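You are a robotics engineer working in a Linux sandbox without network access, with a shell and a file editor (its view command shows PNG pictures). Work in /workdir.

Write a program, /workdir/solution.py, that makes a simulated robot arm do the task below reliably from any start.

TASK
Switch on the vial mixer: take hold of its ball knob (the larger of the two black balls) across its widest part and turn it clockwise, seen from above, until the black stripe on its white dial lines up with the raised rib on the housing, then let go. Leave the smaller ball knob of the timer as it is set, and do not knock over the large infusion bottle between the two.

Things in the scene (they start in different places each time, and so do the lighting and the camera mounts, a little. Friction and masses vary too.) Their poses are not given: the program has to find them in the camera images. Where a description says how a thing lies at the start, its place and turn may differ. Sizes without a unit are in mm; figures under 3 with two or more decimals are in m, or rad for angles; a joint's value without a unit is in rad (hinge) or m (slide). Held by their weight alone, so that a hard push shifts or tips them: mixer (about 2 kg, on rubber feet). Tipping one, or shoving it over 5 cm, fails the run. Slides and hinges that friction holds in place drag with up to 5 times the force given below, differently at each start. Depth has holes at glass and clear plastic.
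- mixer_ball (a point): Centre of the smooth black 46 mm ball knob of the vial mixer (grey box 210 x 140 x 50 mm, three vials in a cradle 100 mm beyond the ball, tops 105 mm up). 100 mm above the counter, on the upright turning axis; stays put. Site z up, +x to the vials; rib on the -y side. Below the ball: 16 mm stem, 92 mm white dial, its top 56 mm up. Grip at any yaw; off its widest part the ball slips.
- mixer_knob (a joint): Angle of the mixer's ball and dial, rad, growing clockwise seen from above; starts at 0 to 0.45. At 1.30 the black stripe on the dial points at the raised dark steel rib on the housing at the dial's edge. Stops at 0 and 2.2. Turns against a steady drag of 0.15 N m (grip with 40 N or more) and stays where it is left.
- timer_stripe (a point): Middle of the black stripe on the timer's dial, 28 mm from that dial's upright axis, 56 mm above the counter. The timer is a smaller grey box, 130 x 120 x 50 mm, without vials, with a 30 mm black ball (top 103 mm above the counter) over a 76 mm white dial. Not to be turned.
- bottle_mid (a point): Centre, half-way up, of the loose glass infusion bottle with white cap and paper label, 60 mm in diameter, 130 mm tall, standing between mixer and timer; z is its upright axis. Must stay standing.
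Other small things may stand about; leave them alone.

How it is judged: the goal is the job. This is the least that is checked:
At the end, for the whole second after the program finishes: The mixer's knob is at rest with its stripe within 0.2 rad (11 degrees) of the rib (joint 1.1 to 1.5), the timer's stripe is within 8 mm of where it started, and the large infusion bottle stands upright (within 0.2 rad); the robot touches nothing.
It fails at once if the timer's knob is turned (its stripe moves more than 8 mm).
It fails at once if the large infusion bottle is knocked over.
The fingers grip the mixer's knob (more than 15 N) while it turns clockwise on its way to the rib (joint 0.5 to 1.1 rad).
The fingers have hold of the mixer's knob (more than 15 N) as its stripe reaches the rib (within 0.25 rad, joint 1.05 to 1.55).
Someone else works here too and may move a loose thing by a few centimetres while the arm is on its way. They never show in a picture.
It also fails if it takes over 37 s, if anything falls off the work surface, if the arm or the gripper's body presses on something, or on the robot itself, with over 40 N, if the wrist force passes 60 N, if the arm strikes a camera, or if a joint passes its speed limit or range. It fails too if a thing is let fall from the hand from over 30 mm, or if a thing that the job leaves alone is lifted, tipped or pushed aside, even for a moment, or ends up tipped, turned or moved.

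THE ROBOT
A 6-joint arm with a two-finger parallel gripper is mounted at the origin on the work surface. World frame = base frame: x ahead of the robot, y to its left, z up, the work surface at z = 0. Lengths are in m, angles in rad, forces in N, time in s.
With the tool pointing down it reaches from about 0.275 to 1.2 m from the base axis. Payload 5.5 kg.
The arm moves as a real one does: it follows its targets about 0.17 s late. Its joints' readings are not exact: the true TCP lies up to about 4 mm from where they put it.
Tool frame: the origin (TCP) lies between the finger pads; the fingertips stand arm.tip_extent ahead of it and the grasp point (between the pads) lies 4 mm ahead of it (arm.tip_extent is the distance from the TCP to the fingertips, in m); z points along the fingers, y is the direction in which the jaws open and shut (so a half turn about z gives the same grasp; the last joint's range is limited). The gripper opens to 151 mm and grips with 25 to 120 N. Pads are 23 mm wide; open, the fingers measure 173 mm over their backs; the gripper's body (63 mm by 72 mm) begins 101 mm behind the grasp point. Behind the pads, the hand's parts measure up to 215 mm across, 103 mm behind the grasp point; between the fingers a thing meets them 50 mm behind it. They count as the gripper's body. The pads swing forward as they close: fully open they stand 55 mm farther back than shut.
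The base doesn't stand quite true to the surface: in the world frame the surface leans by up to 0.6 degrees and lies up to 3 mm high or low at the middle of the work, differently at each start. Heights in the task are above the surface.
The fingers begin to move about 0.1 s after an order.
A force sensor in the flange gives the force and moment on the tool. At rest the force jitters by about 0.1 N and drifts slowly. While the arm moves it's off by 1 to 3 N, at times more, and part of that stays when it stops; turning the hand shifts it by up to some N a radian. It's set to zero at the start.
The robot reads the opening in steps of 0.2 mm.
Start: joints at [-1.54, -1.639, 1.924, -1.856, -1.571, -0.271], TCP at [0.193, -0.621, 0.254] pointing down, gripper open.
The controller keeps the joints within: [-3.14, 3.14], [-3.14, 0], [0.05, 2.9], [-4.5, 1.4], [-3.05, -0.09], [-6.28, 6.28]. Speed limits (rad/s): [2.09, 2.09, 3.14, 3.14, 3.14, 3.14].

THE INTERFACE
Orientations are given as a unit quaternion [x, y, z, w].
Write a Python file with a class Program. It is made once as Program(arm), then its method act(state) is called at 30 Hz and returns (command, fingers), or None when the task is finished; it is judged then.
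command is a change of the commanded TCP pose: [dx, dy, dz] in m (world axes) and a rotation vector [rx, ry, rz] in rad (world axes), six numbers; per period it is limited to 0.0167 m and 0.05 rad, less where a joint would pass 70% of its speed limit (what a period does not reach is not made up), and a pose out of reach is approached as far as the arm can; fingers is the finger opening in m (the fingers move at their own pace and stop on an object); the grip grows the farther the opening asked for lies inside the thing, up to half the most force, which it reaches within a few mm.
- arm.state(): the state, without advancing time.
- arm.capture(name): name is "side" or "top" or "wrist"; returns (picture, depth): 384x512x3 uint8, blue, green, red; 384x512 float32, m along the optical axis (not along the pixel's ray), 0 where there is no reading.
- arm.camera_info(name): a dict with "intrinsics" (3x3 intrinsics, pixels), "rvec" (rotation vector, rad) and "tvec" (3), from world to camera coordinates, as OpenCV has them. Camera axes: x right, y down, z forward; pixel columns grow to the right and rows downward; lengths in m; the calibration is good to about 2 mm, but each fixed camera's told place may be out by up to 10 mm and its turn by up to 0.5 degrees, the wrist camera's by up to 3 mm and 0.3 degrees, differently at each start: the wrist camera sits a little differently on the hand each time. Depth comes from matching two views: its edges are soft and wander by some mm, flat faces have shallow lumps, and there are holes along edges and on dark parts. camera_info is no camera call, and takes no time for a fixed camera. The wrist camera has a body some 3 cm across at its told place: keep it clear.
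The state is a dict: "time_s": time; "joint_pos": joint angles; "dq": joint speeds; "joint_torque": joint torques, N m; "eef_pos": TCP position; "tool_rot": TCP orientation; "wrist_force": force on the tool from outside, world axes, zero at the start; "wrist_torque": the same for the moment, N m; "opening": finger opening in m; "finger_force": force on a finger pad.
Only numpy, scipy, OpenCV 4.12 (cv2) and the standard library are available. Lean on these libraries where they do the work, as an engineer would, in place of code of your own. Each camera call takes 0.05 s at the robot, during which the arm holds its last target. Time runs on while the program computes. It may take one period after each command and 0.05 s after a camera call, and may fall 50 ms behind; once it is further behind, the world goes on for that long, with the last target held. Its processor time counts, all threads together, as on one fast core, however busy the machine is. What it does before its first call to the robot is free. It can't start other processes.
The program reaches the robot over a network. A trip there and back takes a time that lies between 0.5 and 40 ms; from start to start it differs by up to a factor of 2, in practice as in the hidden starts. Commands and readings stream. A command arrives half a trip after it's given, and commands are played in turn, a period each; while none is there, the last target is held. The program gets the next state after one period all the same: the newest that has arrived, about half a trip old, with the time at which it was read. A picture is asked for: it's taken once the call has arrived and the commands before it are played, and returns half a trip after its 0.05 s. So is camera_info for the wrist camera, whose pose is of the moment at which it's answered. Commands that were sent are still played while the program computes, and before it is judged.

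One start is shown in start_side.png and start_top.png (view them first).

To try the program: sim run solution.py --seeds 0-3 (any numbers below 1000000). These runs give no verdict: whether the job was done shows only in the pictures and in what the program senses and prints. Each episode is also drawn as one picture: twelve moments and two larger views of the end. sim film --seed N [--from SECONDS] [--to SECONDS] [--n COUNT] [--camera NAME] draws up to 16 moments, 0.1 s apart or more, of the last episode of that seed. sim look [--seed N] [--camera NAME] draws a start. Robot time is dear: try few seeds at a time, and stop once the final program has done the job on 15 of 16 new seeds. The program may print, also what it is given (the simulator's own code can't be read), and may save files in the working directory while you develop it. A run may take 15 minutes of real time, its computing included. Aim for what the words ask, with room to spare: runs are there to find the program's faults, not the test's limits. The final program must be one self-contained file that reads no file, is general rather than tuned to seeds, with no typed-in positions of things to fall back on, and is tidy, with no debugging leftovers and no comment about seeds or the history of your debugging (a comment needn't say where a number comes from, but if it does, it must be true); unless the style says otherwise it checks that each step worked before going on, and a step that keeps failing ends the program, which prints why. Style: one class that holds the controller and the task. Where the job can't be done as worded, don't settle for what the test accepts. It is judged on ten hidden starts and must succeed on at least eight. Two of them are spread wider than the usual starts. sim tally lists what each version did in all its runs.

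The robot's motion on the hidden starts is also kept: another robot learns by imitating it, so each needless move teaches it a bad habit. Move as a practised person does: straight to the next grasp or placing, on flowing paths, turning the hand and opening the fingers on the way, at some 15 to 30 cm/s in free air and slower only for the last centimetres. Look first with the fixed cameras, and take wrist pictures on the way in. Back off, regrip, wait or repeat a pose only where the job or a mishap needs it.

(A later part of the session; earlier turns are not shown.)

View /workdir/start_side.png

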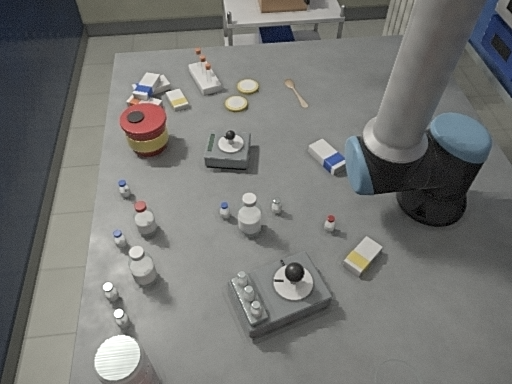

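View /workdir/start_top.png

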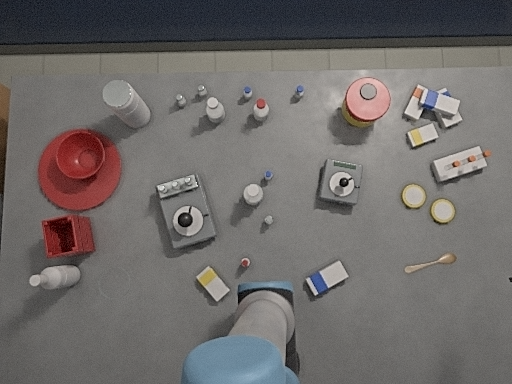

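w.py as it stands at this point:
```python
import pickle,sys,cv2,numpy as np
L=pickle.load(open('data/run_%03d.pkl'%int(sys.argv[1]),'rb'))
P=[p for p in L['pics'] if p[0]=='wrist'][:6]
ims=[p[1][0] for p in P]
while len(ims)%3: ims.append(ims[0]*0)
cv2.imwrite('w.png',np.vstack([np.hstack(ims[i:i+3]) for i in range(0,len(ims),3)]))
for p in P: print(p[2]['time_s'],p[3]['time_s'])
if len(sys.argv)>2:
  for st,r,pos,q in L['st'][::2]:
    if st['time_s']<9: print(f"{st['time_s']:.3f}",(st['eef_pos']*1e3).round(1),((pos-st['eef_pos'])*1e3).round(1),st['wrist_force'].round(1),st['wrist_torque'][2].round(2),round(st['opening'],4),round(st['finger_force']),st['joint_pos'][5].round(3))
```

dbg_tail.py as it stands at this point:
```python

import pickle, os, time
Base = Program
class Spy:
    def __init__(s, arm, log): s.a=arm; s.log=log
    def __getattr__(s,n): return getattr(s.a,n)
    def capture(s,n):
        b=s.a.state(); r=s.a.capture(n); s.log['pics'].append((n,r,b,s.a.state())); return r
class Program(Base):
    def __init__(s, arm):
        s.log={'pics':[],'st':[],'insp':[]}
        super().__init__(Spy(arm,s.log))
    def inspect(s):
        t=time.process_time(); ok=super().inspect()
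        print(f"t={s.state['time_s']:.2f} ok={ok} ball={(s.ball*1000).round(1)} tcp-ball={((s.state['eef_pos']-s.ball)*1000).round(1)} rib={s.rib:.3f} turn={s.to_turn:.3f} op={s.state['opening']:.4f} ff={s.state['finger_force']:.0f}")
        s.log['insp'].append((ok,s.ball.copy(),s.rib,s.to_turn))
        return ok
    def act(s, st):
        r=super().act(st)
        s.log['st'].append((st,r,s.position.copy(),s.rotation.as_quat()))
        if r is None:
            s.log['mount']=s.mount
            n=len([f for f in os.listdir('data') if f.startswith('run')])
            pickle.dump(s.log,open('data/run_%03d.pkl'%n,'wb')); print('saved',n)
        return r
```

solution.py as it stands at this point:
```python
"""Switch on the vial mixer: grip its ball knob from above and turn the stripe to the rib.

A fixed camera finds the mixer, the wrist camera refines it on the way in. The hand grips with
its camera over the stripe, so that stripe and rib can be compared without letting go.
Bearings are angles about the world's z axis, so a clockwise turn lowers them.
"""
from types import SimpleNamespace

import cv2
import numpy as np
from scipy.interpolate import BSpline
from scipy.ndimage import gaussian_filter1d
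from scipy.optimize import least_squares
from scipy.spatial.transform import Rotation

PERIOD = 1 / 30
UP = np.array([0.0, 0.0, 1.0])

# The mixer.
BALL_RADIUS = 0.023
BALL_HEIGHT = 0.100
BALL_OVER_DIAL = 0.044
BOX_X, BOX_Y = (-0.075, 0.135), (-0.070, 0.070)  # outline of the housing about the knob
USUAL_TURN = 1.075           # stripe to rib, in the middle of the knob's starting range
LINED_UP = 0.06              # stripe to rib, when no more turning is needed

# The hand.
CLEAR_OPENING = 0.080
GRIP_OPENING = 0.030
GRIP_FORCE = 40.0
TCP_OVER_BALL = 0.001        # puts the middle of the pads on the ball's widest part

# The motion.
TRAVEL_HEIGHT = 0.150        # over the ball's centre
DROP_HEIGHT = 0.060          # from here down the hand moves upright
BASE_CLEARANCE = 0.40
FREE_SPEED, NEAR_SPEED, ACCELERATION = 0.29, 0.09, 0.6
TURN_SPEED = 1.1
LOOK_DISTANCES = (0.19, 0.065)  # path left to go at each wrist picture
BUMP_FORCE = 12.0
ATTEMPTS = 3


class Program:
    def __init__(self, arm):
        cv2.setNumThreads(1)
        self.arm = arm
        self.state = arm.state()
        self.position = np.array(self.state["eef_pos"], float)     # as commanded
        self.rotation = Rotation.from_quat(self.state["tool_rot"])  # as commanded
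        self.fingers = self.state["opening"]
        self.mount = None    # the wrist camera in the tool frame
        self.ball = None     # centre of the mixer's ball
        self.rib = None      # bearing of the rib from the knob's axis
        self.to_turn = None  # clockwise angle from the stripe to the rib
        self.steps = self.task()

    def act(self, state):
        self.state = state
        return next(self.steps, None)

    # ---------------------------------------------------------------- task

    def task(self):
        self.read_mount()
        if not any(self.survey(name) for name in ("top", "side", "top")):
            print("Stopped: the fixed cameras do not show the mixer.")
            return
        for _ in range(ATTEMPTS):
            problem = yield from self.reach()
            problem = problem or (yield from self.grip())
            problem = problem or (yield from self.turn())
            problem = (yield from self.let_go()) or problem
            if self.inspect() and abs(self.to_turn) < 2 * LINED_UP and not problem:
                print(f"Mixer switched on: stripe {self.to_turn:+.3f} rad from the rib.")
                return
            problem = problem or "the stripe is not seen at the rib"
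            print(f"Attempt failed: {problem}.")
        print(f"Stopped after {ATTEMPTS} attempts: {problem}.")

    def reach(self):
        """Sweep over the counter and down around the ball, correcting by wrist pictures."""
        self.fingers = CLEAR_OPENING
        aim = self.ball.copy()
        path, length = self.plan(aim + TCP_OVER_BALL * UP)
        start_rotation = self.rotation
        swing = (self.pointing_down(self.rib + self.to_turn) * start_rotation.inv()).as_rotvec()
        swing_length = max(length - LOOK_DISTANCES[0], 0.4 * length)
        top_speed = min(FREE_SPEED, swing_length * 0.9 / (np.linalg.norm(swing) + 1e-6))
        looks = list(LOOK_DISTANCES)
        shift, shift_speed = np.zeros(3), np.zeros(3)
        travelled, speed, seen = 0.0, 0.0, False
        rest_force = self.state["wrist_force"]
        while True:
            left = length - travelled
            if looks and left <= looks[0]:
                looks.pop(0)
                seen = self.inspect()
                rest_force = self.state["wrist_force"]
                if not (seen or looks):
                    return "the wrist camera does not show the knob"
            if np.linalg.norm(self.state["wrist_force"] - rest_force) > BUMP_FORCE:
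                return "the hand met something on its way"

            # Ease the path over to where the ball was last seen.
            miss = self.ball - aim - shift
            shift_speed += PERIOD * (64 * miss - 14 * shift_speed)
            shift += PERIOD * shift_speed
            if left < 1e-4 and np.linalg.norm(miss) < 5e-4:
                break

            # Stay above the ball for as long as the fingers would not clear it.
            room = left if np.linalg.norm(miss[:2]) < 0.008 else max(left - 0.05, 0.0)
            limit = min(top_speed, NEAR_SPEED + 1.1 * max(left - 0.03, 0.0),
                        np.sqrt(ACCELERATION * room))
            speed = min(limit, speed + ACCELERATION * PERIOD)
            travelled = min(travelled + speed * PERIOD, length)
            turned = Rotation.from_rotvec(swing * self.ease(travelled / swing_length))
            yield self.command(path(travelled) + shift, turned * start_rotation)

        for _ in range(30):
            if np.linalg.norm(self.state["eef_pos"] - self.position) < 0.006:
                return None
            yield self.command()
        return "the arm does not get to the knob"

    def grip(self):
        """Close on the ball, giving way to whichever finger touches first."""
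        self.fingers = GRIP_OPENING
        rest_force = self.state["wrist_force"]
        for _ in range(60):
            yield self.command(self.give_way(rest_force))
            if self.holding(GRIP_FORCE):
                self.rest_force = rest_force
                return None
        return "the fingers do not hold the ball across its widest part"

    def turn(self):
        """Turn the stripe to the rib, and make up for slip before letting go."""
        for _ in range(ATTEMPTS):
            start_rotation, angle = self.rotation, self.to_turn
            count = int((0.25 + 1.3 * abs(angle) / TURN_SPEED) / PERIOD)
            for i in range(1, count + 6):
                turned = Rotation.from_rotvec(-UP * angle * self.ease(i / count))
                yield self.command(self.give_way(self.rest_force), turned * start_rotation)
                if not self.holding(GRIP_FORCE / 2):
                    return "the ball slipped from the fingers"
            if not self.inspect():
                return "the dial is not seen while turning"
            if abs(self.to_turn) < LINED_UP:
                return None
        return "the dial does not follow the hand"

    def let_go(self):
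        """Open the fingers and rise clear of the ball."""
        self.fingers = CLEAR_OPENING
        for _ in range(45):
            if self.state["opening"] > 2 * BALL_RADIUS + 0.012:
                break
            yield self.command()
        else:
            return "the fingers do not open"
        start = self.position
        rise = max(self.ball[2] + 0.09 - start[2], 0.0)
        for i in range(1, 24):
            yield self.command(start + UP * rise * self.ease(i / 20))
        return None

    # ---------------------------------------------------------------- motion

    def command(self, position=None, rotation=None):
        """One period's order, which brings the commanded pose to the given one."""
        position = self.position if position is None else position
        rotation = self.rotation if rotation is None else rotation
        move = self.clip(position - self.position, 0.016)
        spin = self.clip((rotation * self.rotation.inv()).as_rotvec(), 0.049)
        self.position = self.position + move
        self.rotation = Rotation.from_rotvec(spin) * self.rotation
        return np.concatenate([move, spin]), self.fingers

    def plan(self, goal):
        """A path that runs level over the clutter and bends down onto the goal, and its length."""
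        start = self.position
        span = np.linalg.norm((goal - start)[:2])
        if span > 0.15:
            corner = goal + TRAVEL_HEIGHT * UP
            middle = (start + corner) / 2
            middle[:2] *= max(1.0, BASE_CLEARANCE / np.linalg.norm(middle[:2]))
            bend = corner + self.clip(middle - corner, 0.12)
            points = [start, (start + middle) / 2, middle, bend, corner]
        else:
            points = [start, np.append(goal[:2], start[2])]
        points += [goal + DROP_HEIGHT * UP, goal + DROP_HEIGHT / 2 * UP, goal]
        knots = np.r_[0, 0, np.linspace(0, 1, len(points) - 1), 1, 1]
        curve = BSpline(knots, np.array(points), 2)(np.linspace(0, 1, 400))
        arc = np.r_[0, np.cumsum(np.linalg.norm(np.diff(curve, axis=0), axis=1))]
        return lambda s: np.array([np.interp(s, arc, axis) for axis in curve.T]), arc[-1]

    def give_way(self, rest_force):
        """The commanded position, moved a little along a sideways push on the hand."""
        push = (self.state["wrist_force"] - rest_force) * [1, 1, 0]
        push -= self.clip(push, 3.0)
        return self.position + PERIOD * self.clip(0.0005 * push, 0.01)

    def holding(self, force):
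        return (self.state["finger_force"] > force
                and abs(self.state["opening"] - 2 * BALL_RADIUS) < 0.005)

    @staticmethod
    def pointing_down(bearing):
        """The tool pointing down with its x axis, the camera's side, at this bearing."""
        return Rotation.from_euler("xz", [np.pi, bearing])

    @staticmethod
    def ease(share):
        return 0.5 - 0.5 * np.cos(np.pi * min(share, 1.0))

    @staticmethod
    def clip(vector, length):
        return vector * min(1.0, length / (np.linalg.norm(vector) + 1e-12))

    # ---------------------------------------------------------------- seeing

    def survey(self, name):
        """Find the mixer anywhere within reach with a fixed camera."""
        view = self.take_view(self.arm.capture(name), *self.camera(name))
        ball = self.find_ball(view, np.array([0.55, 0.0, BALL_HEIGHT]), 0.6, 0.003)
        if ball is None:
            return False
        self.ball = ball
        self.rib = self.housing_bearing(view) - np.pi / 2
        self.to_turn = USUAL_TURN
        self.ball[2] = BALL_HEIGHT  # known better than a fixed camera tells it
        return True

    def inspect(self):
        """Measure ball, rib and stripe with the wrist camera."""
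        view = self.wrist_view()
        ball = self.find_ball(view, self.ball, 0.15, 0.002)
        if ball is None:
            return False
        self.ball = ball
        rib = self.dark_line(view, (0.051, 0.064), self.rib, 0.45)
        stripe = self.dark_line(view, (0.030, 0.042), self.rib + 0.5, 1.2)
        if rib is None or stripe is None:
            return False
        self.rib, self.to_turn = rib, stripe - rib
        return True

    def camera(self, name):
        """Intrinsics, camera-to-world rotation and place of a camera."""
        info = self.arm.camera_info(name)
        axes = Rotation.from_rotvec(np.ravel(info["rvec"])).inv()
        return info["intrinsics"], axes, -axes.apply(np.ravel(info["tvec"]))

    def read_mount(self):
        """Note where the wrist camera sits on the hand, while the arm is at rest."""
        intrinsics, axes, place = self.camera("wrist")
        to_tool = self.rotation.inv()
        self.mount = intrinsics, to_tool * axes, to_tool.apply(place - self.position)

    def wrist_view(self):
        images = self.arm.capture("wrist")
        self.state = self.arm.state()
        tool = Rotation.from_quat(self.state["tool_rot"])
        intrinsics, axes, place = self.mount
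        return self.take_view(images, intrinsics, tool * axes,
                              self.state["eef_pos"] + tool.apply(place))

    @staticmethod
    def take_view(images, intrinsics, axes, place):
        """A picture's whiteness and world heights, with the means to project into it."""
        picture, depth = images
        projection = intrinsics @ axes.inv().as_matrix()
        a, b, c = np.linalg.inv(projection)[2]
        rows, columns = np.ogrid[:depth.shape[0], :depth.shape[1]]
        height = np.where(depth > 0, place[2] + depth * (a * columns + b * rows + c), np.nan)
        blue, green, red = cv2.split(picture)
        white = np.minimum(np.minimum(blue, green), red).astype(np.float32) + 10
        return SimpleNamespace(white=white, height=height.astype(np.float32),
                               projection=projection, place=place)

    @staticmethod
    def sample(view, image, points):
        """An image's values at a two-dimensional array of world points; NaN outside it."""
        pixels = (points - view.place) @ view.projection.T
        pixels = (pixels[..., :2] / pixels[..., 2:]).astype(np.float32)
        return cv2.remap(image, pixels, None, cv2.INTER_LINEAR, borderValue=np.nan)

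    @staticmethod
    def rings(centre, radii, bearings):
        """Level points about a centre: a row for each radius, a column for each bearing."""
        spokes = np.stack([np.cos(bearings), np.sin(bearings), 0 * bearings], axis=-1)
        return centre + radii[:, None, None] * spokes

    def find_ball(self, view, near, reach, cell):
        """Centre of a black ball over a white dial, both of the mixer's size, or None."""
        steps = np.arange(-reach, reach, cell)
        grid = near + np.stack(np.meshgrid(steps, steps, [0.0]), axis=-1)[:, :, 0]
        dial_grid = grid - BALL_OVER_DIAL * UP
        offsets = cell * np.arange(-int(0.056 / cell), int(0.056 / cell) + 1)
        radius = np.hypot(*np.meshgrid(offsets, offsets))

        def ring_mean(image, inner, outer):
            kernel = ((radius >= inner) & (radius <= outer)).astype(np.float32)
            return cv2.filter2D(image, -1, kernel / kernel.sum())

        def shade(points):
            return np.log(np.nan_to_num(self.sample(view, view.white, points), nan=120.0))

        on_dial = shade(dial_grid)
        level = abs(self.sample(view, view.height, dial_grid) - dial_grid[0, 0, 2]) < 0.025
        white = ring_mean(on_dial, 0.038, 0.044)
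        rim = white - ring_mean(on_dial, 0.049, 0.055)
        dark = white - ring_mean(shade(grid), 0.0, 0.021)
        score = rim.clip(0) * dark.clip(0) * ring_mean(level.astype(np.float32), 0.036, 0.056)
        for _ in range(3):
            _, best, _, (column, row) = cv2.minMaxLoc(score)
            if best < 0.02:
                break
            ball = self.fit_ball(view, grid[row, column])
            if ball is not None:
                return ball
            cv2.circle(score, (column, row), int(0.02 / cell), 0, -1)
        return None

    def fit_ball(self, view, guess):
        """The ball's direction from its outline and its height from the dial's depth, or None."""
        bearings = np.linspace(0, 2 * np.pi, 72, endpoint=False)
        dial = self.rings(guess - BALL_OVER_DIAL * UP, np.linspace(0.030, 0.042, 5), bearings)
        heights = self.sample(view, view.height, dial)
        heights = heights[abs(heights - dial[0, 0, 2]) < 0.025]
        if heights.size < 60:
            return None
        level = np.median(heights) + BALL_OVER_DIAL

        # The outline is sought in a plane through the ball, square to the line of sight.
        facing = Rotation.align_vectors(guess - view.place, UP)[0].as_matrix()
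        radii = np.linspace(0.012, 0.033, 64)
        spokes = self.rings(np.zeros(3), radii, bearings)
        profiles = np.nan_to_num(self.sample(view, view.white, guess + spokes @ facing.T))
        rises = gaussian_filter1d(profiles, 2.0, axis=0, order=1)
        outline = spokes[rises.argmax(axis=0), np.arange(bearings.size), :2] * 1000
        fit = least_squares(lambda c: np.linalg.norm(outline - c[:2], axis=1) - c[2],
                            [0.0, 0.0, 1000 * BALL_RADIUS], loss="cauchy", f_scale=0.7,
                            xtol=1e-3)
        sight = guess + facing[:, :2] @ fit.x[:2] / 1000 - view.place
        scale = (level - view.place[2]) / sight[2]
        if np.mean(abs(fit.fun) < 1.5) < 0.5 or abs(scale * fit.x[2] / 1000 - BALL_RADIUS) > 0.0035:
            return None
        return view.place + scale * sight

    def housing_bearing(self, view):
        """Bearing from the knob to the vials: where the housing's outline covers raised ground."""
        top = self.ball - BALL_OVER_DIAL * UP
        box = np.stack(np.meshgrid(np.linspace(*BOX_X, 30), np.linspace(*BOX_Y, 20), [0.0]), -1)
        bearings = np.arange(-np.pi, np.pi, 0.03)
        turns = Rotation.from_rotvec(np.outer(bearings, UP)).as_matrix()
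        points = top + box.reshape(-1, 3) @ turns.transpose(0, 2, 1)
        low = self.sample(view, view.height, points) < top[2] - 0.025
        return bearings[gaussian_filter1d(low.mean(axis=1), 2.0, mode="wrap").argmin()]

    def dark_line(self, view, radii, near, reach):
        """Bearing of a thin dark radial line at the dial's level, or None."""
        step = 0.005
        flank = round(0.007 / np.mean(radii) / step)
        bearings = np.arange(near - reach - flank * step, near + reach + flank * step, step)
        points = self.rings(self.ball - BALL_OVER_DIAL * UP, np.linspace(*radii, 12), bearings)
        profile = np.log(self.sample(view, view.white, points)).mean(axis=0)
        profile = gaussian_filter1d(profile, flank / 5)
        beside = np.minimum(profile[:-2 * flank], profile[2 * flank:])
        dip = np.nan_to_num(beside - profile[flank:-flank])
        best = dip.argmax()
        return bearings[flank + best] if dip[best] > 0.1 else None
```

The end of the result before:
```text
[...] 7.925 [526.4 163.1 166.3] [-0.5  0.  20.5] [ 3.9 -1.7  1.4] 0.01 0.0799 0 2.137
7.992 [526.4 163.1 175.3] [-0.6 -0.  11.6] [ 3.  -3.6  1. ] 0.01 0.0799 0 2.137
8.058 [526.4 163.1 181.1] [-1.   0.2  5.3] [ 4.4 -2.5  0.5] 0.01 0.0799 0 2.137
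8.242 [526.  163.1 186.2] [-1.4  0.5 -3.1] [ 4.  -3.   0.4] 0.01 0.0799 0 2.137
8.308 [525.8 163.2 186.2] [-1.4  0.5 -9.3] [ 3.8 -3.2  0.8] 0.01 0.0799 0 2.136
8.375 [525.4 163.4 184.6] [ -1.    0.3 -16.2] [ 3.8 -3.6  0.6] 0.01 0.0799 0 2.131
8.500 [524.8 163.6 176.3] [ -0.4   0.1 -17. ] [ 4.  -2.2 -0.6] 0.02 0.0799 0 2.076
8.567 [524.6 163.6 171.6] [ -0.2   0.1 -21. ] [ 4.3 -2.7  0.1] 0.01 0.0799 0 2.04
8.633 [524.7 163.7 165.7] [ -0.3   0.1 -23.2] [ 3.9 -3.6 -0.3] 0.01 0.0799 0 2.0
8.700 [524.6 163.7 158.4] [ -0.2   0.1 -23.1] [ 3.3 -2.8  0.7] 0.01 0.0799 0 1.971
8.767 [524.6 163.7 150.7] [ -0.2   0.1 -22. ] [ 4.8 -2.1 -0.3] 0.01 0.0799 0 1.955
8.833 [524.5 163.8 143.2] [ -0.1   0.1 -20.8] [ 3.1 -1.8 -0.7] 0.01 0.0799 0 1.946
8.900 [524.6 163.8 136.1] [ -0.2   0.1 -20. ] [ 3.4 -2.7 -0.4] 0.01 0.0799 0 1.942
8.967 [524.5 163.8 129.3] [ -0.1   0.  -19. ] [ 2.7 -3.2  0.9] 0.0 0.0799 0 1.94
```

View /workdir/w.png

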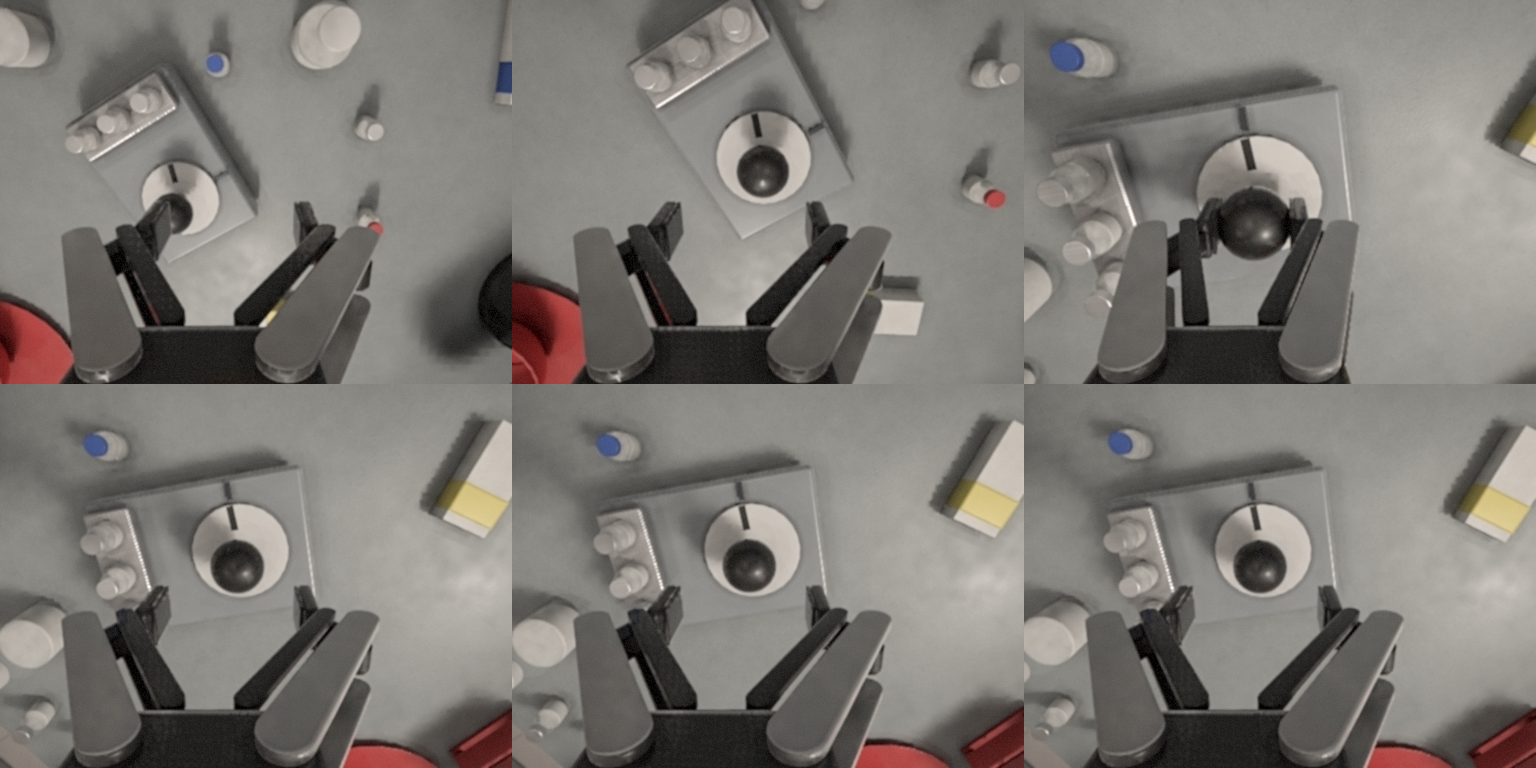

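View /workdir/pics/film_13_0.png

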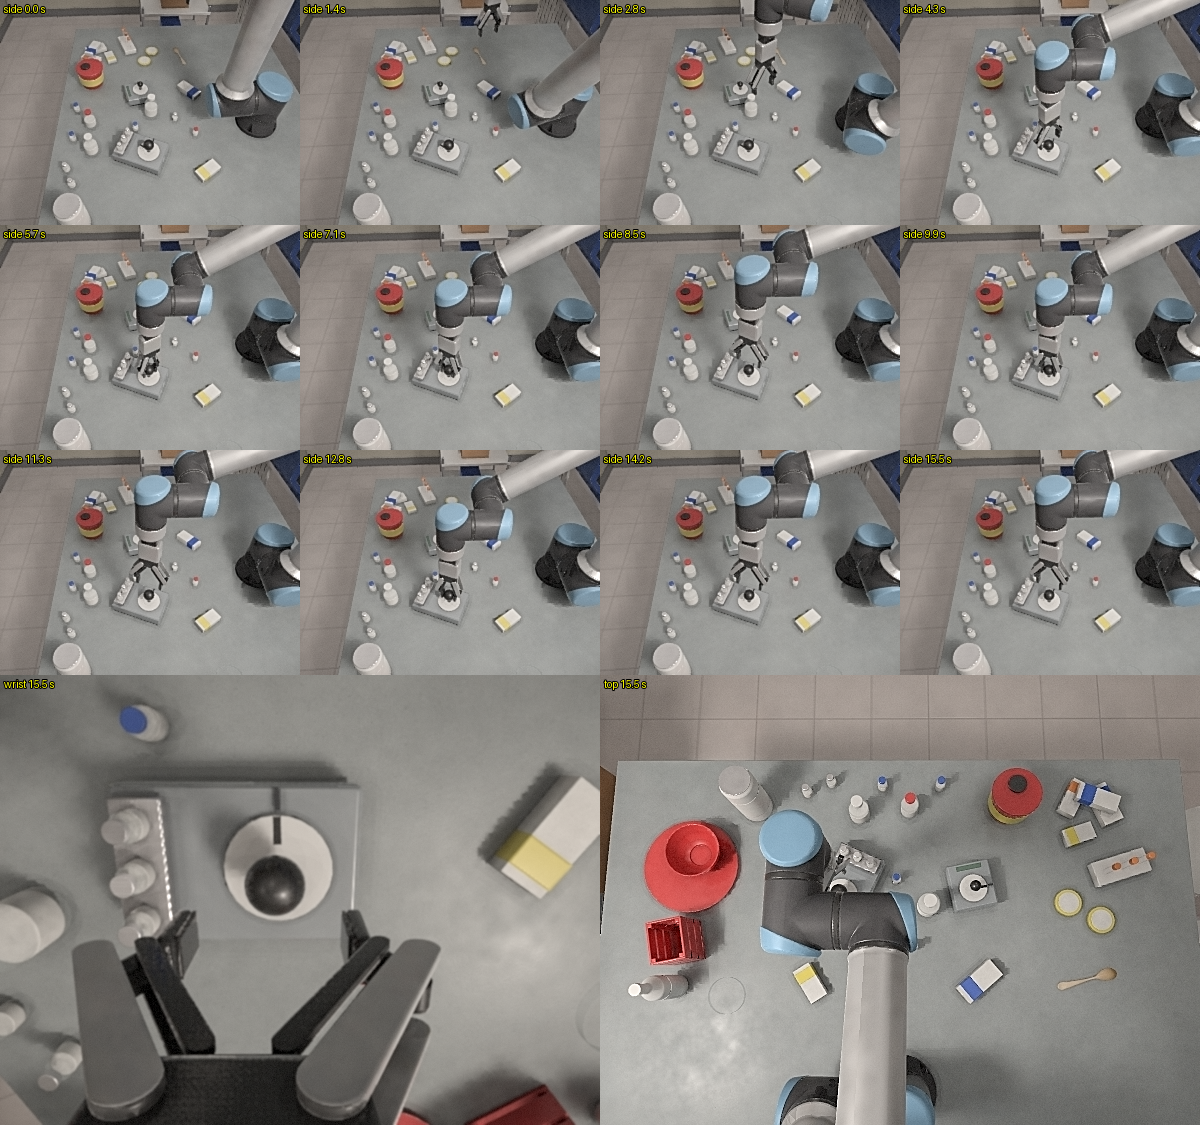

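```bash
cd /workdir; cat > t2.py <<'E'
import pickle,sys,numpy as np,solution as S,time
from scipy.spatial.transform import Rotation as R,Slerp
for n in sys.argv[1:]:
  L=pickle.load(open('data/run_%03d.pkl'%int(n),'rb'))
  p=S.Program.__new__(S.Program); K,ax,pl=L['mount']
  sts={s[0]['time_s']:s[0] for s in L['st']}
  for q in L['pics']: sts[q[3]['time_s']]=q[3]
  T=sorted(sts); X=np.array([sts[t]['eef_pos'] for t in T]); SL=Slerp(T,R.from_quat([sts[t]['tool_rot'] for t in T]))
  for q,i in zip([q for q in L['pics'] if q[0]=='wrist'],L['insp']):
    o=''
    for d in (0.04,0.05,0.06,0.07,0.08):
        t=q[3]['time_s']-d; r=SL(t); x=np.array([np.interp(t,T,a) for a in X.T])
        t0=time.process_time()
        v=p.take_view(q[1],K,r*ax,x+r.apply(pl)); b=p.find_ball(v,i[1],0.15,0.002)
        o+=f' {None if b is None else (b*1e3).round(1)}'
    print(f"{q[3]['time_s']:.2f} dt={q[3]['time_s']-q[2]['time_s']:.3f}",o,round(time.process_time()-t0,3))
E
OMP_NUM_THREADS=1 python3 t2.py 0
```

```text
3.20 dt=0.067  [525.1 167.2 104.9] [524.1 164.8 105. ] [522.9 162.1 104.9] [521.9 159.6 104.9] [520.7 156.8 105. ] 0.011
3.89 dt=0.058  [523.6 162.1 102.7] [523.6 162.  104.2] [523.6 161.8 105.7] [523.6 161.6 107.2] [523.6 161.4 108.8] 0.011
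7.06 dt=0.067  None None None None None 0.008
8.12 dt=0.058  [524.5 163.7 104.8] [524.6 163.6 104.3] [524.6 163.7 103.8] [524.6 163.6 103. ] [524.6 163.7 102.3] 0.011
8.18 dt=0.058  [524.5 163.7 104.8] [524.5 163.7 104.6] [524.5 163.7 104.3] [524.6 163.7 103.8] [524.6 163.7 103.3] 0.012
8.47 dt=0.058  [524.5 163.8 103.7] [524.5 163.8 104.4] [524.6 163.8 105. ] [524.6 163.7 105.5] [524.6 163.7 106. ] 0.012
10.10 dt=0.067  None None None None None 0.008
11.16 dt=0.058  [523.5 163.9 104.8] [523.5 163.8 104.3] [523.6 163.9 103.8] [523.5 163.8 103.1] [523.6 163.8 102.3] 0.011
11.22 dt=0.058  [523.5 163.8 104.9] [523.5 163.9 104.7] [523.6 163.8 104.4] [523.6 163.9 103.9] [523.6 163.8 103.4] 0.012
11.51 dt=0.058  [523.6 164.  103.6] [523.6 164.  104.3] [523.6 163.9 105. ] [523.6 163.9 105.5] [523.7 163.9 106. ] 0.011
13.13 dt=0.058  None None None None None 0.008
14.19 dt=0.058  [522.8 164.2 104.8] [522.9 164.2 104.3] [522.9 164.2 103.8] [522.9 164.2 103. ] [522.9 164.2 102.3] 0.012
```

```bash
cd /workdir; python3 - <<'E'
s=open('solution.py').read()
def rep(a,b):
    global s
    assert s.count(a)==1,a
    s=s.replace(a,b)
rep("import Rotation\n","import Rotation, Slerp\n")
rep("UP = np.array([0.0, 0.0, 1.0])\n","PICTURE_AGE = 0.052          # of a picture, against the state read just after it\nUP = np.array([0.0, 0.0, 1.0])\n")
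rep("""GRIP_FORCE = 40.0
""","""GRIP_FORCE = 40.0
HELD_OPENING = 0.044         # on the ball's widest part, the pads giving a little
""")
rep("abs(self.state[\"opening\"] - 2 * BALL_RADIUS) < 0.005","abs(self.state[\"opening\"] - HELD_OPENING) < 0.004")
rep("(0.19, 0.065)","(0.19, 0.055)")
rep("max(left - 0.05, 0.0)","max(left - 0.042, 0.0)")
rep("""            problem = (yield from self.let_go()) or problem
            if self.inspect() and abs(self.to_turn) < 2 * LINED_UP and not problem:
""","""            if not (yield from self.let_go()):
                print("Stopped: the fingers do not open.")
                return
            self.inspect()
            if abs(self.to_turn) < 2 * LINED_UP:
""")
rep("the stripe is not seen at the rib","the stripe has not stayed at the rib")
rep("""        else:
            return "the fingers do not open"
""","""        else:
            return False
""")
rep("""self.ease(i / 20))
        return None""","""self.ease(i / 20))
        return True""")
rep('"""Open the fingers and rise clear of the ball."""','"""Open the fingers and rise clear of the ball; False if they stay shut."""')
rep("""        self.fingers = CLEAR_OPENING
        aim =""","""        aim =""")
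rep("""                seen = self.inspect()
                rest_force = self.state["wrist_force"]
                if not (seen or looks):
                    return "the wrist camera does not show the knob"
            if np.linalg.norm(self.state["wrist_force"] - rest_force) > BUMP_FORCE:
""","""                if not self.inspect() and not looks:
                    return "the wrist camera does not show the knob"
                self.fingers = CLEAR_OPENING  # any sooner they would hide the ball
                rest_force = self.state["wrist_force"]
            if np.linalg.norm(self.state["wrist_force"] - rest_force) > BUMP_FORCE:
                for _ in range(2):
                    yield self.command(self.state["eef_pos"] + 0.01 * UP)
""")
rep("travelled, speed, seen = 0.0, 0.0, False","travelled, speed = 0.0, 0.0")
rep("""        rest_force = self.state["wrist_force"]
        for _ in range(60):
            yield self.command(self.give_way(rest_force))
            if self.holding(GRIP_FORCE):
                self.rest_force = rest_force
""","""        self.rest_force = self.state["wrist_force"]
        for _ in range(45):
            yield self.command(self.give_way())
            if self.holding(GRIP_FORCE):
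""")
rep("self.give_way(self.rest_force)","self.give_way()")
rep("""    def give_way(self, rest_force):
        \"\"\"The commanded position, moved a little along a sideways push on the hand.\"\"\"
        push = (self.state["wrist_force"] - rest_force) * [1, 1, 0]
        push -= self.clip(push, 3.0)
        return self.position + PERIOD * self.clip(0.0005 * push, 0.01)
""","""    def give_way(self):
        \"\"\"The commanded position, moved a little along a push on the hand.\"\"\"
        push = self.state["wrist_force"] - self.rest_force
        push -= self.clip(push, FORCE_DOUBT)
        return self.position + PERIOD * self.clip(COMPLIANCE * push, 0.01)
""")
rep("BUMP_FORCE = 12.0\n","BUMP_FORCE = 12.0\nFORCE_DOUBT = 8.0            # the force reading may shift this much as the hand turns\nCOMPLIANCE = 0.0003          # m/s of giving way per N\n")
rep("""        self.steps =""","""        self.rest_force = None  # the force reading with nothing touched
        self.steps =""")
rep("""            if not self.inspect():
                return "the dial is not seen""","""            self.ball[:2] = self.state["eef_pos"][:2]
            if not self.read_dial(self.wrist_view()):
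                return "the dial is not seen""")
rep("range(1, count + 6)","range(1, count + 5)")
rep("""        self.ball = ball
        rib = self.dark""","""        self.ball = ball
        return self.read_dial(view)

    def read_dial(self, view):
        \"\"\"Measure rib and stripe about the ball's axis.\"\"\"
        rib = self.dark""")
rep("""        images = self.arm.capture("wrist")
        self.state = self.arm.state()
        tool = Rotation.from_quat(self.state["tool_rot"])
        intrinsics, axes, place = self.mount
        return self.take_view(images, intrinsics, tool * axes,
                              self.state["eef_pos"] + tool.apply(place))
""","""        \"\"\"A wrist picture, placed where the moving hand was when it was taken.\"\"\"
        before = self.state
        images = self.arm.capture("wrist")
        after = self.state = self.arm.state()
        share = 1 - PICTURE_AGE / max(after["time_s"] - before["time_s"], PICTURE_AGE)
        tool = Slerp([0, 1], Rotation.from_quat([before["tool_rot"], after["tool_rot"]]))(share)
        position = (1 - share) * before["eef_pos"] + share * after["eef_pos"]
        intrinsics, axes, place = self.mount
        return self.take_view(images, intrinsics, tool * axes, position + tool.apply(place))
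""")
open('solution.py','w').write(s)
d=open('dbg_tail.py').read()
d=d.replace("""    def inspect(s):
        t=time.process_time(); ok=super().inspect()
""","""    def survey(s,n):
        ok=super().survey(n); print(n,ok,s.ball,s.rib); return ok
    def find_ball(s,*a):
        b=super().find_ball(*a)
        if b is None: print('NO BALL',s.state['time_s']); s.log['insp'].append((False,s.ball.copy(),s.rib,s.to_turn))
        return b
    def read_dial(s,v):
        ok=super().read_dial(v)
""").replace("print('saved',n)","print('saved',n,'peak Tz %.2f'%max(abs(x[0]['wrist_torque'][2]) for x in s.log['st']))")
open('dbg_tail.py','w').write(d)
E
cat solution.py dbg_tail.py > dev.py; sim run dev.py --seeds 1-4
```

```text
seed 1: ran (8.14 s, 0.07 s of it while the program computed)
  peaks (forces smoothed over 0.04 s; joint_speed as a share of its limit): {'wrist_N': 13.37, 'joint_speed': 0.36}
  printed:
    top True [ 0.55217306 -0.20686893  0.1       ] -0.8123889803847151
    t=2.12 ok=True ball=[ 555.8 -214.9   98.9] tcp-ball=[-61.4 -59.8 152.7] rib=-0.842 turn=1.195 op=0.1509 ff=0
    t=2.92 ok=True ball=[ 556.7 -215.3   97.5] tcp-ball=[-1.1  0.5 69.6] rib=-0.817 turn=1.170 op=0.0799 ff=0
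    t=5.78 ok=True ball=[ 557.  -214.9   97.5] tcp-ball=[-0.   0.   1.8] rib=-0.837 turn=0.045 op=0.0428 ff=61
    t=6.84 ok=True ball=[ 557.3 -214.4   98.2] tcp-ball=[-0.4 -1.1 86.4] rib=-0.847 turn=0.020 op=0.0799 ff=0
    Mixer switched on: stripe +0.020 rad from the rib.
    saved 2 peak Tz 0.44
seed 2: ran (9.42 s, 0.07 s of it while the program computed)
  peaks (forces smoothed over 0.04 s; joint_speed as a share of its limit): {'wrist_N': 20.17, 'joint_speed': 0.37}
  printed:
    top True [0.51262266 0.28142742 0.1       ] -1.8023889803847086
    t=3.53 ok=True ball=[500.2 285.1  98.8] tcp-ball=[-14.2 -86.1 152.9] rib=-1.737 turn=1.055 op=0.1509 ff=0
    t=4.33 ok=True ball=[500.1 282.   99.2] tcp-ball=[ 0.6  2.9 68.5] rib=-1.727 turn=1.050 op=0.0799 ff=0
    t=7.05 ok=True ball=[500.7 282.5  99.2] tcp-ball=[0.  0.  2.5] rib=-1.827 turn=0.060 op=0.0428 ff=62
    t=8.12 ok=True ball=[497.9 282.8  99.3] tcp-ball=[ 2.3 -0.5 87.3] rib=-1.797 turn=0.070 op=0.0799 ff=0
    Mixer switched on: stripe +0.070 rad from the rib.
    saved 4 peak Tz 0.75
seed 3: ran (7.75 s, 0.07 s of it while the program computed)
  peaks (forces smoothed over 0.04 s; joint_speed as a share of its limit): {'wrist_N': 28.61, 'joint_speed': 0.33}; upsets: ['bottle was moved 25 mm at 2.8 s']
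  printed:
    top True [ 0.54132715 -0.2085737   0.1       ] -1.2623889803847121
    t=2.09 ok=True ball=[ 538.4 -201.    96.4] tcp-ball=[-52.3 -74.1 155.1] rib=-1.262 turn=0.885 op=0.1509 ff=0
    t=2.89 ok=True ball=[ 538.9 -201.8   95.4] tcp-ball=[-0.5  0.4 67.9] rib=-1.227 turn=0.855 op=0.0799 ff=0
    t=5.39 ok=True ball=[ 539.  -200.6   95.4] tcp-ball=[ 0.  -0.   2.1] rib=-1.287 turn=0.040 op=0.0428 ff=62
    t=6.45 ok=True ball=[ 537.4 -201.1   96. ] tcp-ball=[ 1.6 -0.1 86.6] rib=-1.262 turn=0.040 op=0.0799 ff=0
    Mixer switched on: stripe +0.040 rad from the rib.
    saved 1 peak Tz 0.64
seed 4: ran (8.87 s, 0.07 s of it while the program computed)
  peaks (forces smoothed over 0.04 s; joint_speed as a share of its limit): {'wrist_N': 15.63, 'joint_speed': 0.33}
  printed:
    top True [0.5451808  0.16003584 0.1       ] -1.8323889803847084
    t=3.21 ok=True ball=[545.4 159.9  96.3] tcp-ball=[-33.3 -75.5 155.3] rib=-1.797 turn=0.865 op=0.1509 ff=0
    t=4.01 ok=True ball=[545.3 156.9  95.6] tcp-ball=[ 0.1  2.8 66.7] rib=-1.782 turn=0.850 op=0.0799 ff=0
    t=6.51 ok=True ball=[545.9 157.5  95.6] tcp-ball=[-0.  -0.   2.1] rib=-1.832 turn=0.025 op=0.0431 ff=61
    t=7.57 ok=True ball=[544.2 157.3  96.5] tcp-ball=[ 1.4 -0.1 86.2] rib=-1.812 turn=0.030 op=0.0799 ff=0
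    Mixer switched on: stripe +0.030 rad from the rib.
    saved 3 peak Tz 0.76
seed 1 drawn, picture: /workdir/pics/film_17_1.png
seed 2 drawn, picture: /workdir/pics/film_17_2.png
seed 3 drawn, picture: /workdir/pics/film_17_3.png
seed 4 drawn, picture: /workdir/pics/film_17_4.png
4 run
```

```bash
cd /workdir; cat > f.py <<'E'
import pickle,sys,numpy as np
from scipy.spatial.transform import Rotation as R
L=pickle.load(open('data/run_%03d.pkl'%int(sys.argv[1]),'rb'))
a,b=map(float,sys.argv[2:4])
for st,r,pos,q in L['st'][::2]:
    if a<st['time_s']<b:
        Rt=R.from_quat(st['tool_rot']).inv()
        print(f"{st['time_s']:.3f}",(st['eef_pos']*1e3).round(1),((pos-st['eef_pos'])*1e3).round(1),st['wrist_force'].round(1),'tool',Rt.apply(st['wrist_force']).round(1),st['wrist_torque'][2].round(2),round(st['opening'],4),round(st['finger_force']))
E
python3 f.py 1 3.4 5.7; echo; python3 f.py 4 4.9 7.4; python3 w.py 1; cp w.png w1.png; python3 w.py 4;python3 -c "
import cv2,numpy as np
a,b=cv2.imread('w1.png'),cv2.imread('w.png')
cv2.imwrite('w.png',np.vstack([np.hstack([x[:384],x[384:,:512]]) for x in(a,b)]))"
```

View /workdir/w.png

```text
3.458 [ 538.9 -201.7  110.6] [  0.   -0.  -13.2] [-1.7  0.1 -0.8] tool [-1.7  0.3  0.8] -0.0 0.0799 0
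3.525 [ 538.9 -201.7  105.5] [ 0.1 -0.1 -9. ] [-1.4  0.1 -1. ] tool [-1.4  0.1  1. ] -0.01 0.0799 0
3.592 [ 538.8 -201.7  101.5] [ 0.1 -0.1 -5. ] [-1.5  0.2 -0.8] tool [-1.5  0.   0.8] -0.0 0.0799 0
3.658 [ 538.8 -201.7   98.9] [ 0.2 -0.1 -2.5] [-1.6 -0.1 -0.8] tool [-1.5  0.4  0.8] -0.01 0.0799 0
3.725 [ 538.8 -201.7   97.6] [ 0.1 -0.1 -1.2] [-1.5  0.3 -0.8] tool [-1.6 -0.   0.8] -0.01 0.0774 0
3.792 [ 538.9 -201.7   97. ] [ 0.1 -0.  -0.5] [-1.2  0.2 -0.8] tool [-1.2  0.   0.8] -0.01 0.0671 0
3.858 [ 538.9 -201.7   96.7] [ 0.1 -0.  -0.2] [-1.9  0.4 -0.7] tool [-2.  -0.1  0.7] -0.0 0.0563 0
3.925 [ 539.  -201.7   96.6] [-0.  0.  0.] [-0.6 18.7 17.5] tool [ -4.  -18.2 -17.5] 0.1 0.0458 9
3.992 [ 539.3 -201.2   97.1] [-0.5 -0.2 -0.1] [-9.4 14.9 23.5] tool [-12.  -12.9 -23.5] 0.17 0.0431 58
4.058 [ 539.3 -201.1   97.2] [-0.6 -0.1  0.1] [-7.6 12.9 19.8] tool [ -9.9 -11.3 -19.8] 0.22 0.0431 58
4.125 [ 539.2 -201.    97.3] [-0.6 -0.1  0.2] [-4.7 10.5 13.7] tool [ -6.6  -9.4 -13.7] 0.59 0.0428 59
4.192 [ 539.1 -200.9   97.4] [-0.5 -0.2  0.2] [-0.9  8.   6.7] tool [-2.4 -7.7 -6.7] 0.63 0.0428 60
4.258 [ 539.1 -200.8   97.4] [-0.4 -0.3  0.1] [2.  5.3 1.9] tool [ 0.8 -5.6 -1.9] 0.63 0.0428 61
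4.325 [ 539.1 -200.8   97.5] [-0.4 -0.3  0. ] [ 3.2  3.6 -1.6] tool [ 2.2 -4.3  1.6] 0.63 0.0428 61
4.392 [ 539.  -200.7   97.5] [-0.4 -0.3  0. ] [ 3.6  3.  -2.1] tool [ 2.6 -3.9  2.1] 0.62 0.0428 62
4.458 [ 539.  -200.7   97.5] [-0.3 -0.4  0. ] [ 2.6  3.1 -1.4] tool [ 1.5 -3.8  1.4] 0.63 0.0428 62
4.525 [ 539.  -200.7   97.5] [-0.3 -0.4  0. ] [ 3.3  3.4 -1.6] tool [ 1.7 -4.4  1.6] 0.64 0.0428 62
4.592 [ 539.  -200.7   97.5] [-0.3 -0.4  0. ] [ 4.1  3.1 -1.5] tool [ 2.3 -4.6  1.5] 0.63 0.0428 62
4.658 [ 539.  -200.6   97.5] [-0.3 -0.4  0. ] [ 3.8  3.7 -1.8] tool [ 1.4 -5.1  1.8] 0.63 0.0428 62
4.725 [ 539.  -200.6   97.5] [-0.3 -0.4  0. ] [ 3.9  4.2 -2.4] tool [ 0.9 -5.6  2.4] 0.64 0.0428 62
4.792 [ 539.  -200.6   97.5] [-0.3 -0.4  0. ] [ 4.2  3.6 -2.4] tool [ 1.  -5.4  2.4] 0.64 0.0428 62
4.858 [ 539.  -200.6   97.5] [-0.3 -0.4  0. ] [ 4.2  4.5 -2.7] tool [ 0.1 -6.1  2.7] 0.63 0.0428 62
4.925 [ 539.  -200.6   97.5] [-0.3 -0.5  0. ] [ 4.7  3.8 -3.4] tool [ 0.5 -6.   3.4] 0.63 0.0428 62
4.992 [ 539.  -200.6   97.5] [-0.3 -0.5  0. ] [ 3.5  3.9 -2.8] tool [-0.7 -5.2  2.8] 0.63 0.0428 62
5.058 [ 539.  -200.6   97.5] [-0.3 -0.5  0. ] [ 5.1  3.8 -2.3] tool [ 0.1 -6.3  2.3] 0.63 0.0428 62
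5.125 [ 539.  -200.6   97.5] [-0.4 -0.5  0. ] [ 5.2  3.8 -2.5] tool [-0.1 -6.4  2.5] 0.63 0.0428 62
5.192 [ 539.  -200.6   97.5] [-0.4 -0.5  0. ] [ 4.7  4.3 -2.2] tool [-1.  -6.3  2.2] 0.62 0.0428 62
5.258 [ 539.  -200.6   97.5] [-0.4 -0.5  0. ] [ 5.   3.9 -2.6] tool [-0.6 -6.3  2.6] 0.61 0.0428 62
5.325 [ 539.  -200.6   97.5] [-0.4 -0.5  0. ] [ 5.   4.  -2.4] tool [-0.8 -6.4  2.4] 0.62 0.0428 62
5.458 [ 539.  -200.6   97.5] [-0.4 -0.5  0. ] [ 4.9  3.9 -2.4] tool [-0.9 -6.2  2.4] 0.61 0.0428 62
5.525 [ 538.9 -200.5   97.4] [-0.2 -0.5  0.2] [-0.7  1.7 -8.6] tool [-1.8 -0.2  8.6] 0.02 0.0453 4
5.592 [ 538.6 -200.9   97.4] [ 0.1 -0.2  0.2] [-0.  -0.  -0.3] tool [0.  0.  0.3] -0.0 0.0556 0
5.658 [ 538.6 -201.    97.5] [ 0.  -0.   2.2] [-0.1 -0.  -0.4] tool [0.  0.1 0.4] -0.0 0.0664 0

4.925 [500.1 282.3 112. ] [ -0.   -0.3 -11.6] [-0.5  0.1 -0.4] tool [-0.4  0.2  0.4] -0.0 0.0799 0
4.992 [500.  282.2 107.4] [ 0.  -0.1 -7.2] [-0.2  0.5 -1.3] tool [-0.5 -0.2  1.3] -0.0 0.0799 0
5.058 [499.9 282.1 104. ] [ 0.1 -0.  -3.8] [-0.   0.5 -0.9] tool [-0.4 -0.4  0.9] -0.0 0.0799 0
5.125 [499.9 282.  102. ] [ 0.1 -0.  -1.9] [ 0.4  0.  -0.5] tool [ 0.2 -0.3  0.5] 0.0 0.0799 0
5.192 [499.9 282.  101. ] [ 0.1  0.  -0.9] [ 0.5  0.4 -0.4] tool [ 0.1 -0.7  0.4] -0.01 0.0724 0
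5.258 [500.  282.  100.6] [ 0.1  0.  -0.4] [0.3 0.5 0.1] tool [-0.1 -0.6 -0.1] -0.0 0.0616 0
5.325 [500.  282.  100.4] [ 0.   0.  -0.2] [0.2 0.4 0.3] tool [-0.1 -0.5 -0.3] -0.0 0.0511 0
5.392 [501.  282.5 101.2] [-1.  -0.4 -0.8] [-9.7  1.8 23.2] tool [ -8.5   5.1 -23.2] 0.14 0.0431 59
5.458 [501.  282.5 101.4] [-1.  -0.4 -0.7] [-5.4  2.9 18.3] tool [ -5.9   1.4 -18.3] 0.16 0.0428 59
5.525 [500.9 282.6 101.4] [-1.  -0.4 -0.6] [-4.4  2.9 15.4] tool [ -5.2   0.7 -15.4] 0.32 0.0428 59
5.592 [500.9 282.6 101.5] [-1.  -0.4 -0.6] [-1.8  3.8 11.2] tool [ -3.8  -1.7 -11.2] 0.7 0.0428 60
5.658 [500.8 282.6 101.6] [-0.9 -0.4 -0.6] [1.3 3.8 6.9] tool [-1.7 -3.7 -6.9] 0.71 0.0428 60
5.725 [500.8 282.6 101.6] [-0.9 -0.4 -0.6] [4.  4.1 4.4] tool [ 0.1 -5.7 -4.4] 0.72 0.0428 61
5.792 [500.8 282.6 101.7] [-0.9 -0.4 -0.7] [5.3 5.4 1.6] tool [-0.1 -7.6 -1.6] 0.72 0.0428 61
5.858 [500.7 282.6 101.6] [-0.9 -0.4 -0.7] [4.1 3.5 2.6] tool [ 0.2 -5.4 -2.6] 0.73 0.0428 61
5.925 [500.7 282.6 101.7] [-0.8 -0.4 -0.7] [3.6 3.7 2.8] tool [-0.6 -5.1 -2.8] 0.73 0.0428 61
5.992 [500.7 282.6 101.7] [-0.8 -0.4 -0.7] [4.3 4.5 2.1] tool [-1.1 -6.1 -2.1] 0.73 0.0428 61
6.058 [500.7 282.6 101.7] [-0.8 -0.4 -0.7] [3.9 4.  3.2] tool [-1.2 -5.4 -3.2] 0.74 0.0428 61
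6.125 [500.7 282.6 101.7] [-0.8 -0.4 -0.7] [4.5 4.  2.7] tool [-1.3 -5.9 -2.7] 0.74 0.0428 61
6.192 [500.7 282.6 101.7] [-0.8 -0.4 -0.7] [4.1 3.8 2.6] tool [-1.8 -5.3 -2.6] 0.73 0.0428 61
6.258 [500.7 282.6 101.7] [-0.8 -0.4 -0.7] [4.7 2.2 2.7] tool [-0.4 -5.1 -2.7] 0.74 0.0428 61
6.325 [500.7 282.6 101.7] [-0.8 -0.4 -0.7] [4.5 3.4 2.5] tool [-2.  -5.3 -2.5] 0.74 0.0428 61
6.392 [500.7 282.6 101.7] [-0.8 -0.4 -0.7] [4.1 3.3 1.7] tool [-2.3 -4.7 -1.6] 0.73 0.0428 61
6.458 [500.7 282.5 101.7] [-0.8 -0.3 -0.7] [4.  3.  3.1] tool [-2.4 -4.4 -3.1] 0.74 0.0428 61
6.525 [500.7 282.5 101.6] [-0.8 -0.3 -0.7] [4.9 1.5 2.4] tool [-1.1 -5.  -2.4] 0.74 0.0428 61
6.592 [500.7 282.5 101.7] [-0.8 -0.3 -0.7] [4.2 1.8 2.7] tool [-1.7 -4.2 -2.7] 0.73 0.0428 61
6.658 [500.7 282.5 101.7] [-0.8 -0.3 -0.7] [3.7 1.1 2.6] tool [-1.2 -3.7 -2.6] 0.73 0.0428 61
6.725 [500.7 282.5 101.6] [-0.8 -0.3 -0.7] [4.9 2.5 2.6] tool [-2.9 -4.6 -2.5] 0.72 0.0428 61
6.792 [500.7 282.5 101.6] [-0.8 -0.3 -0.7] [5.  1.8 3. ] tool [-2.4 -4.7 -3. ] 0.73 0.0428 61
6.858 [500.7 282.5 101.7] [-0.8 -0.3 -0.7] [4.6 1.4 3.7] tool [-2.2 -4.3 -3.7] 0.72 0.0428 62
6.925 [500.7 282.5 101.7] [-0.8 -0.2 -0.7] [4.5 1.4 3.8] tool [-2.2 -4.1 -3.7] 0.72 0.0428 62
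6.992 [500.7 282.5 101.6] [-0.8 -0.3 -0.7] [4.  0.9 3.6] tool [-1.7 -3.8 -3.6] 0.72 0.0428 62
7.117 [500.7 282.5 101.7] [-0.8 -0.3 -0.7] [4.1 0.9 3.4] tool [-1.8 -3.9 -3.3] 0.72 0.0428 62
7.183 [500.5 282.4 101.5] [-0.6 -0.2 -0.5] [ 1.6  0.1 -7.2] tool [-0.5 -1.6  7.2] 0.02 0.0453 4
7.250 [499.9 282.2 101. ] [ 0.  0. -0.] [-1.4 -0.8  0.1] tool [ 1.1  1.2 -0.1] 0.02 0.0556 0
7.317 [499.9 282.2 101. ] [0.  0.  2.2] [-1.5 -0.8  0.3] tool [ 1.1  1.3 -0.3] 0.02 0.0664 0
7.383 [499.8 282.2 101.1] [0.1 0.  8.3] [-0.9 -0.6 -0.1] tool [0.8 0.7 0.1] 0.02 0.0769 0
2.0333 2.0917
2.825 2.8917
5.325 5.3917
6.3917 6.45
3.4667 3.5333
4.2667 4.325
6.9917 7.05
8.05 8.1167
```

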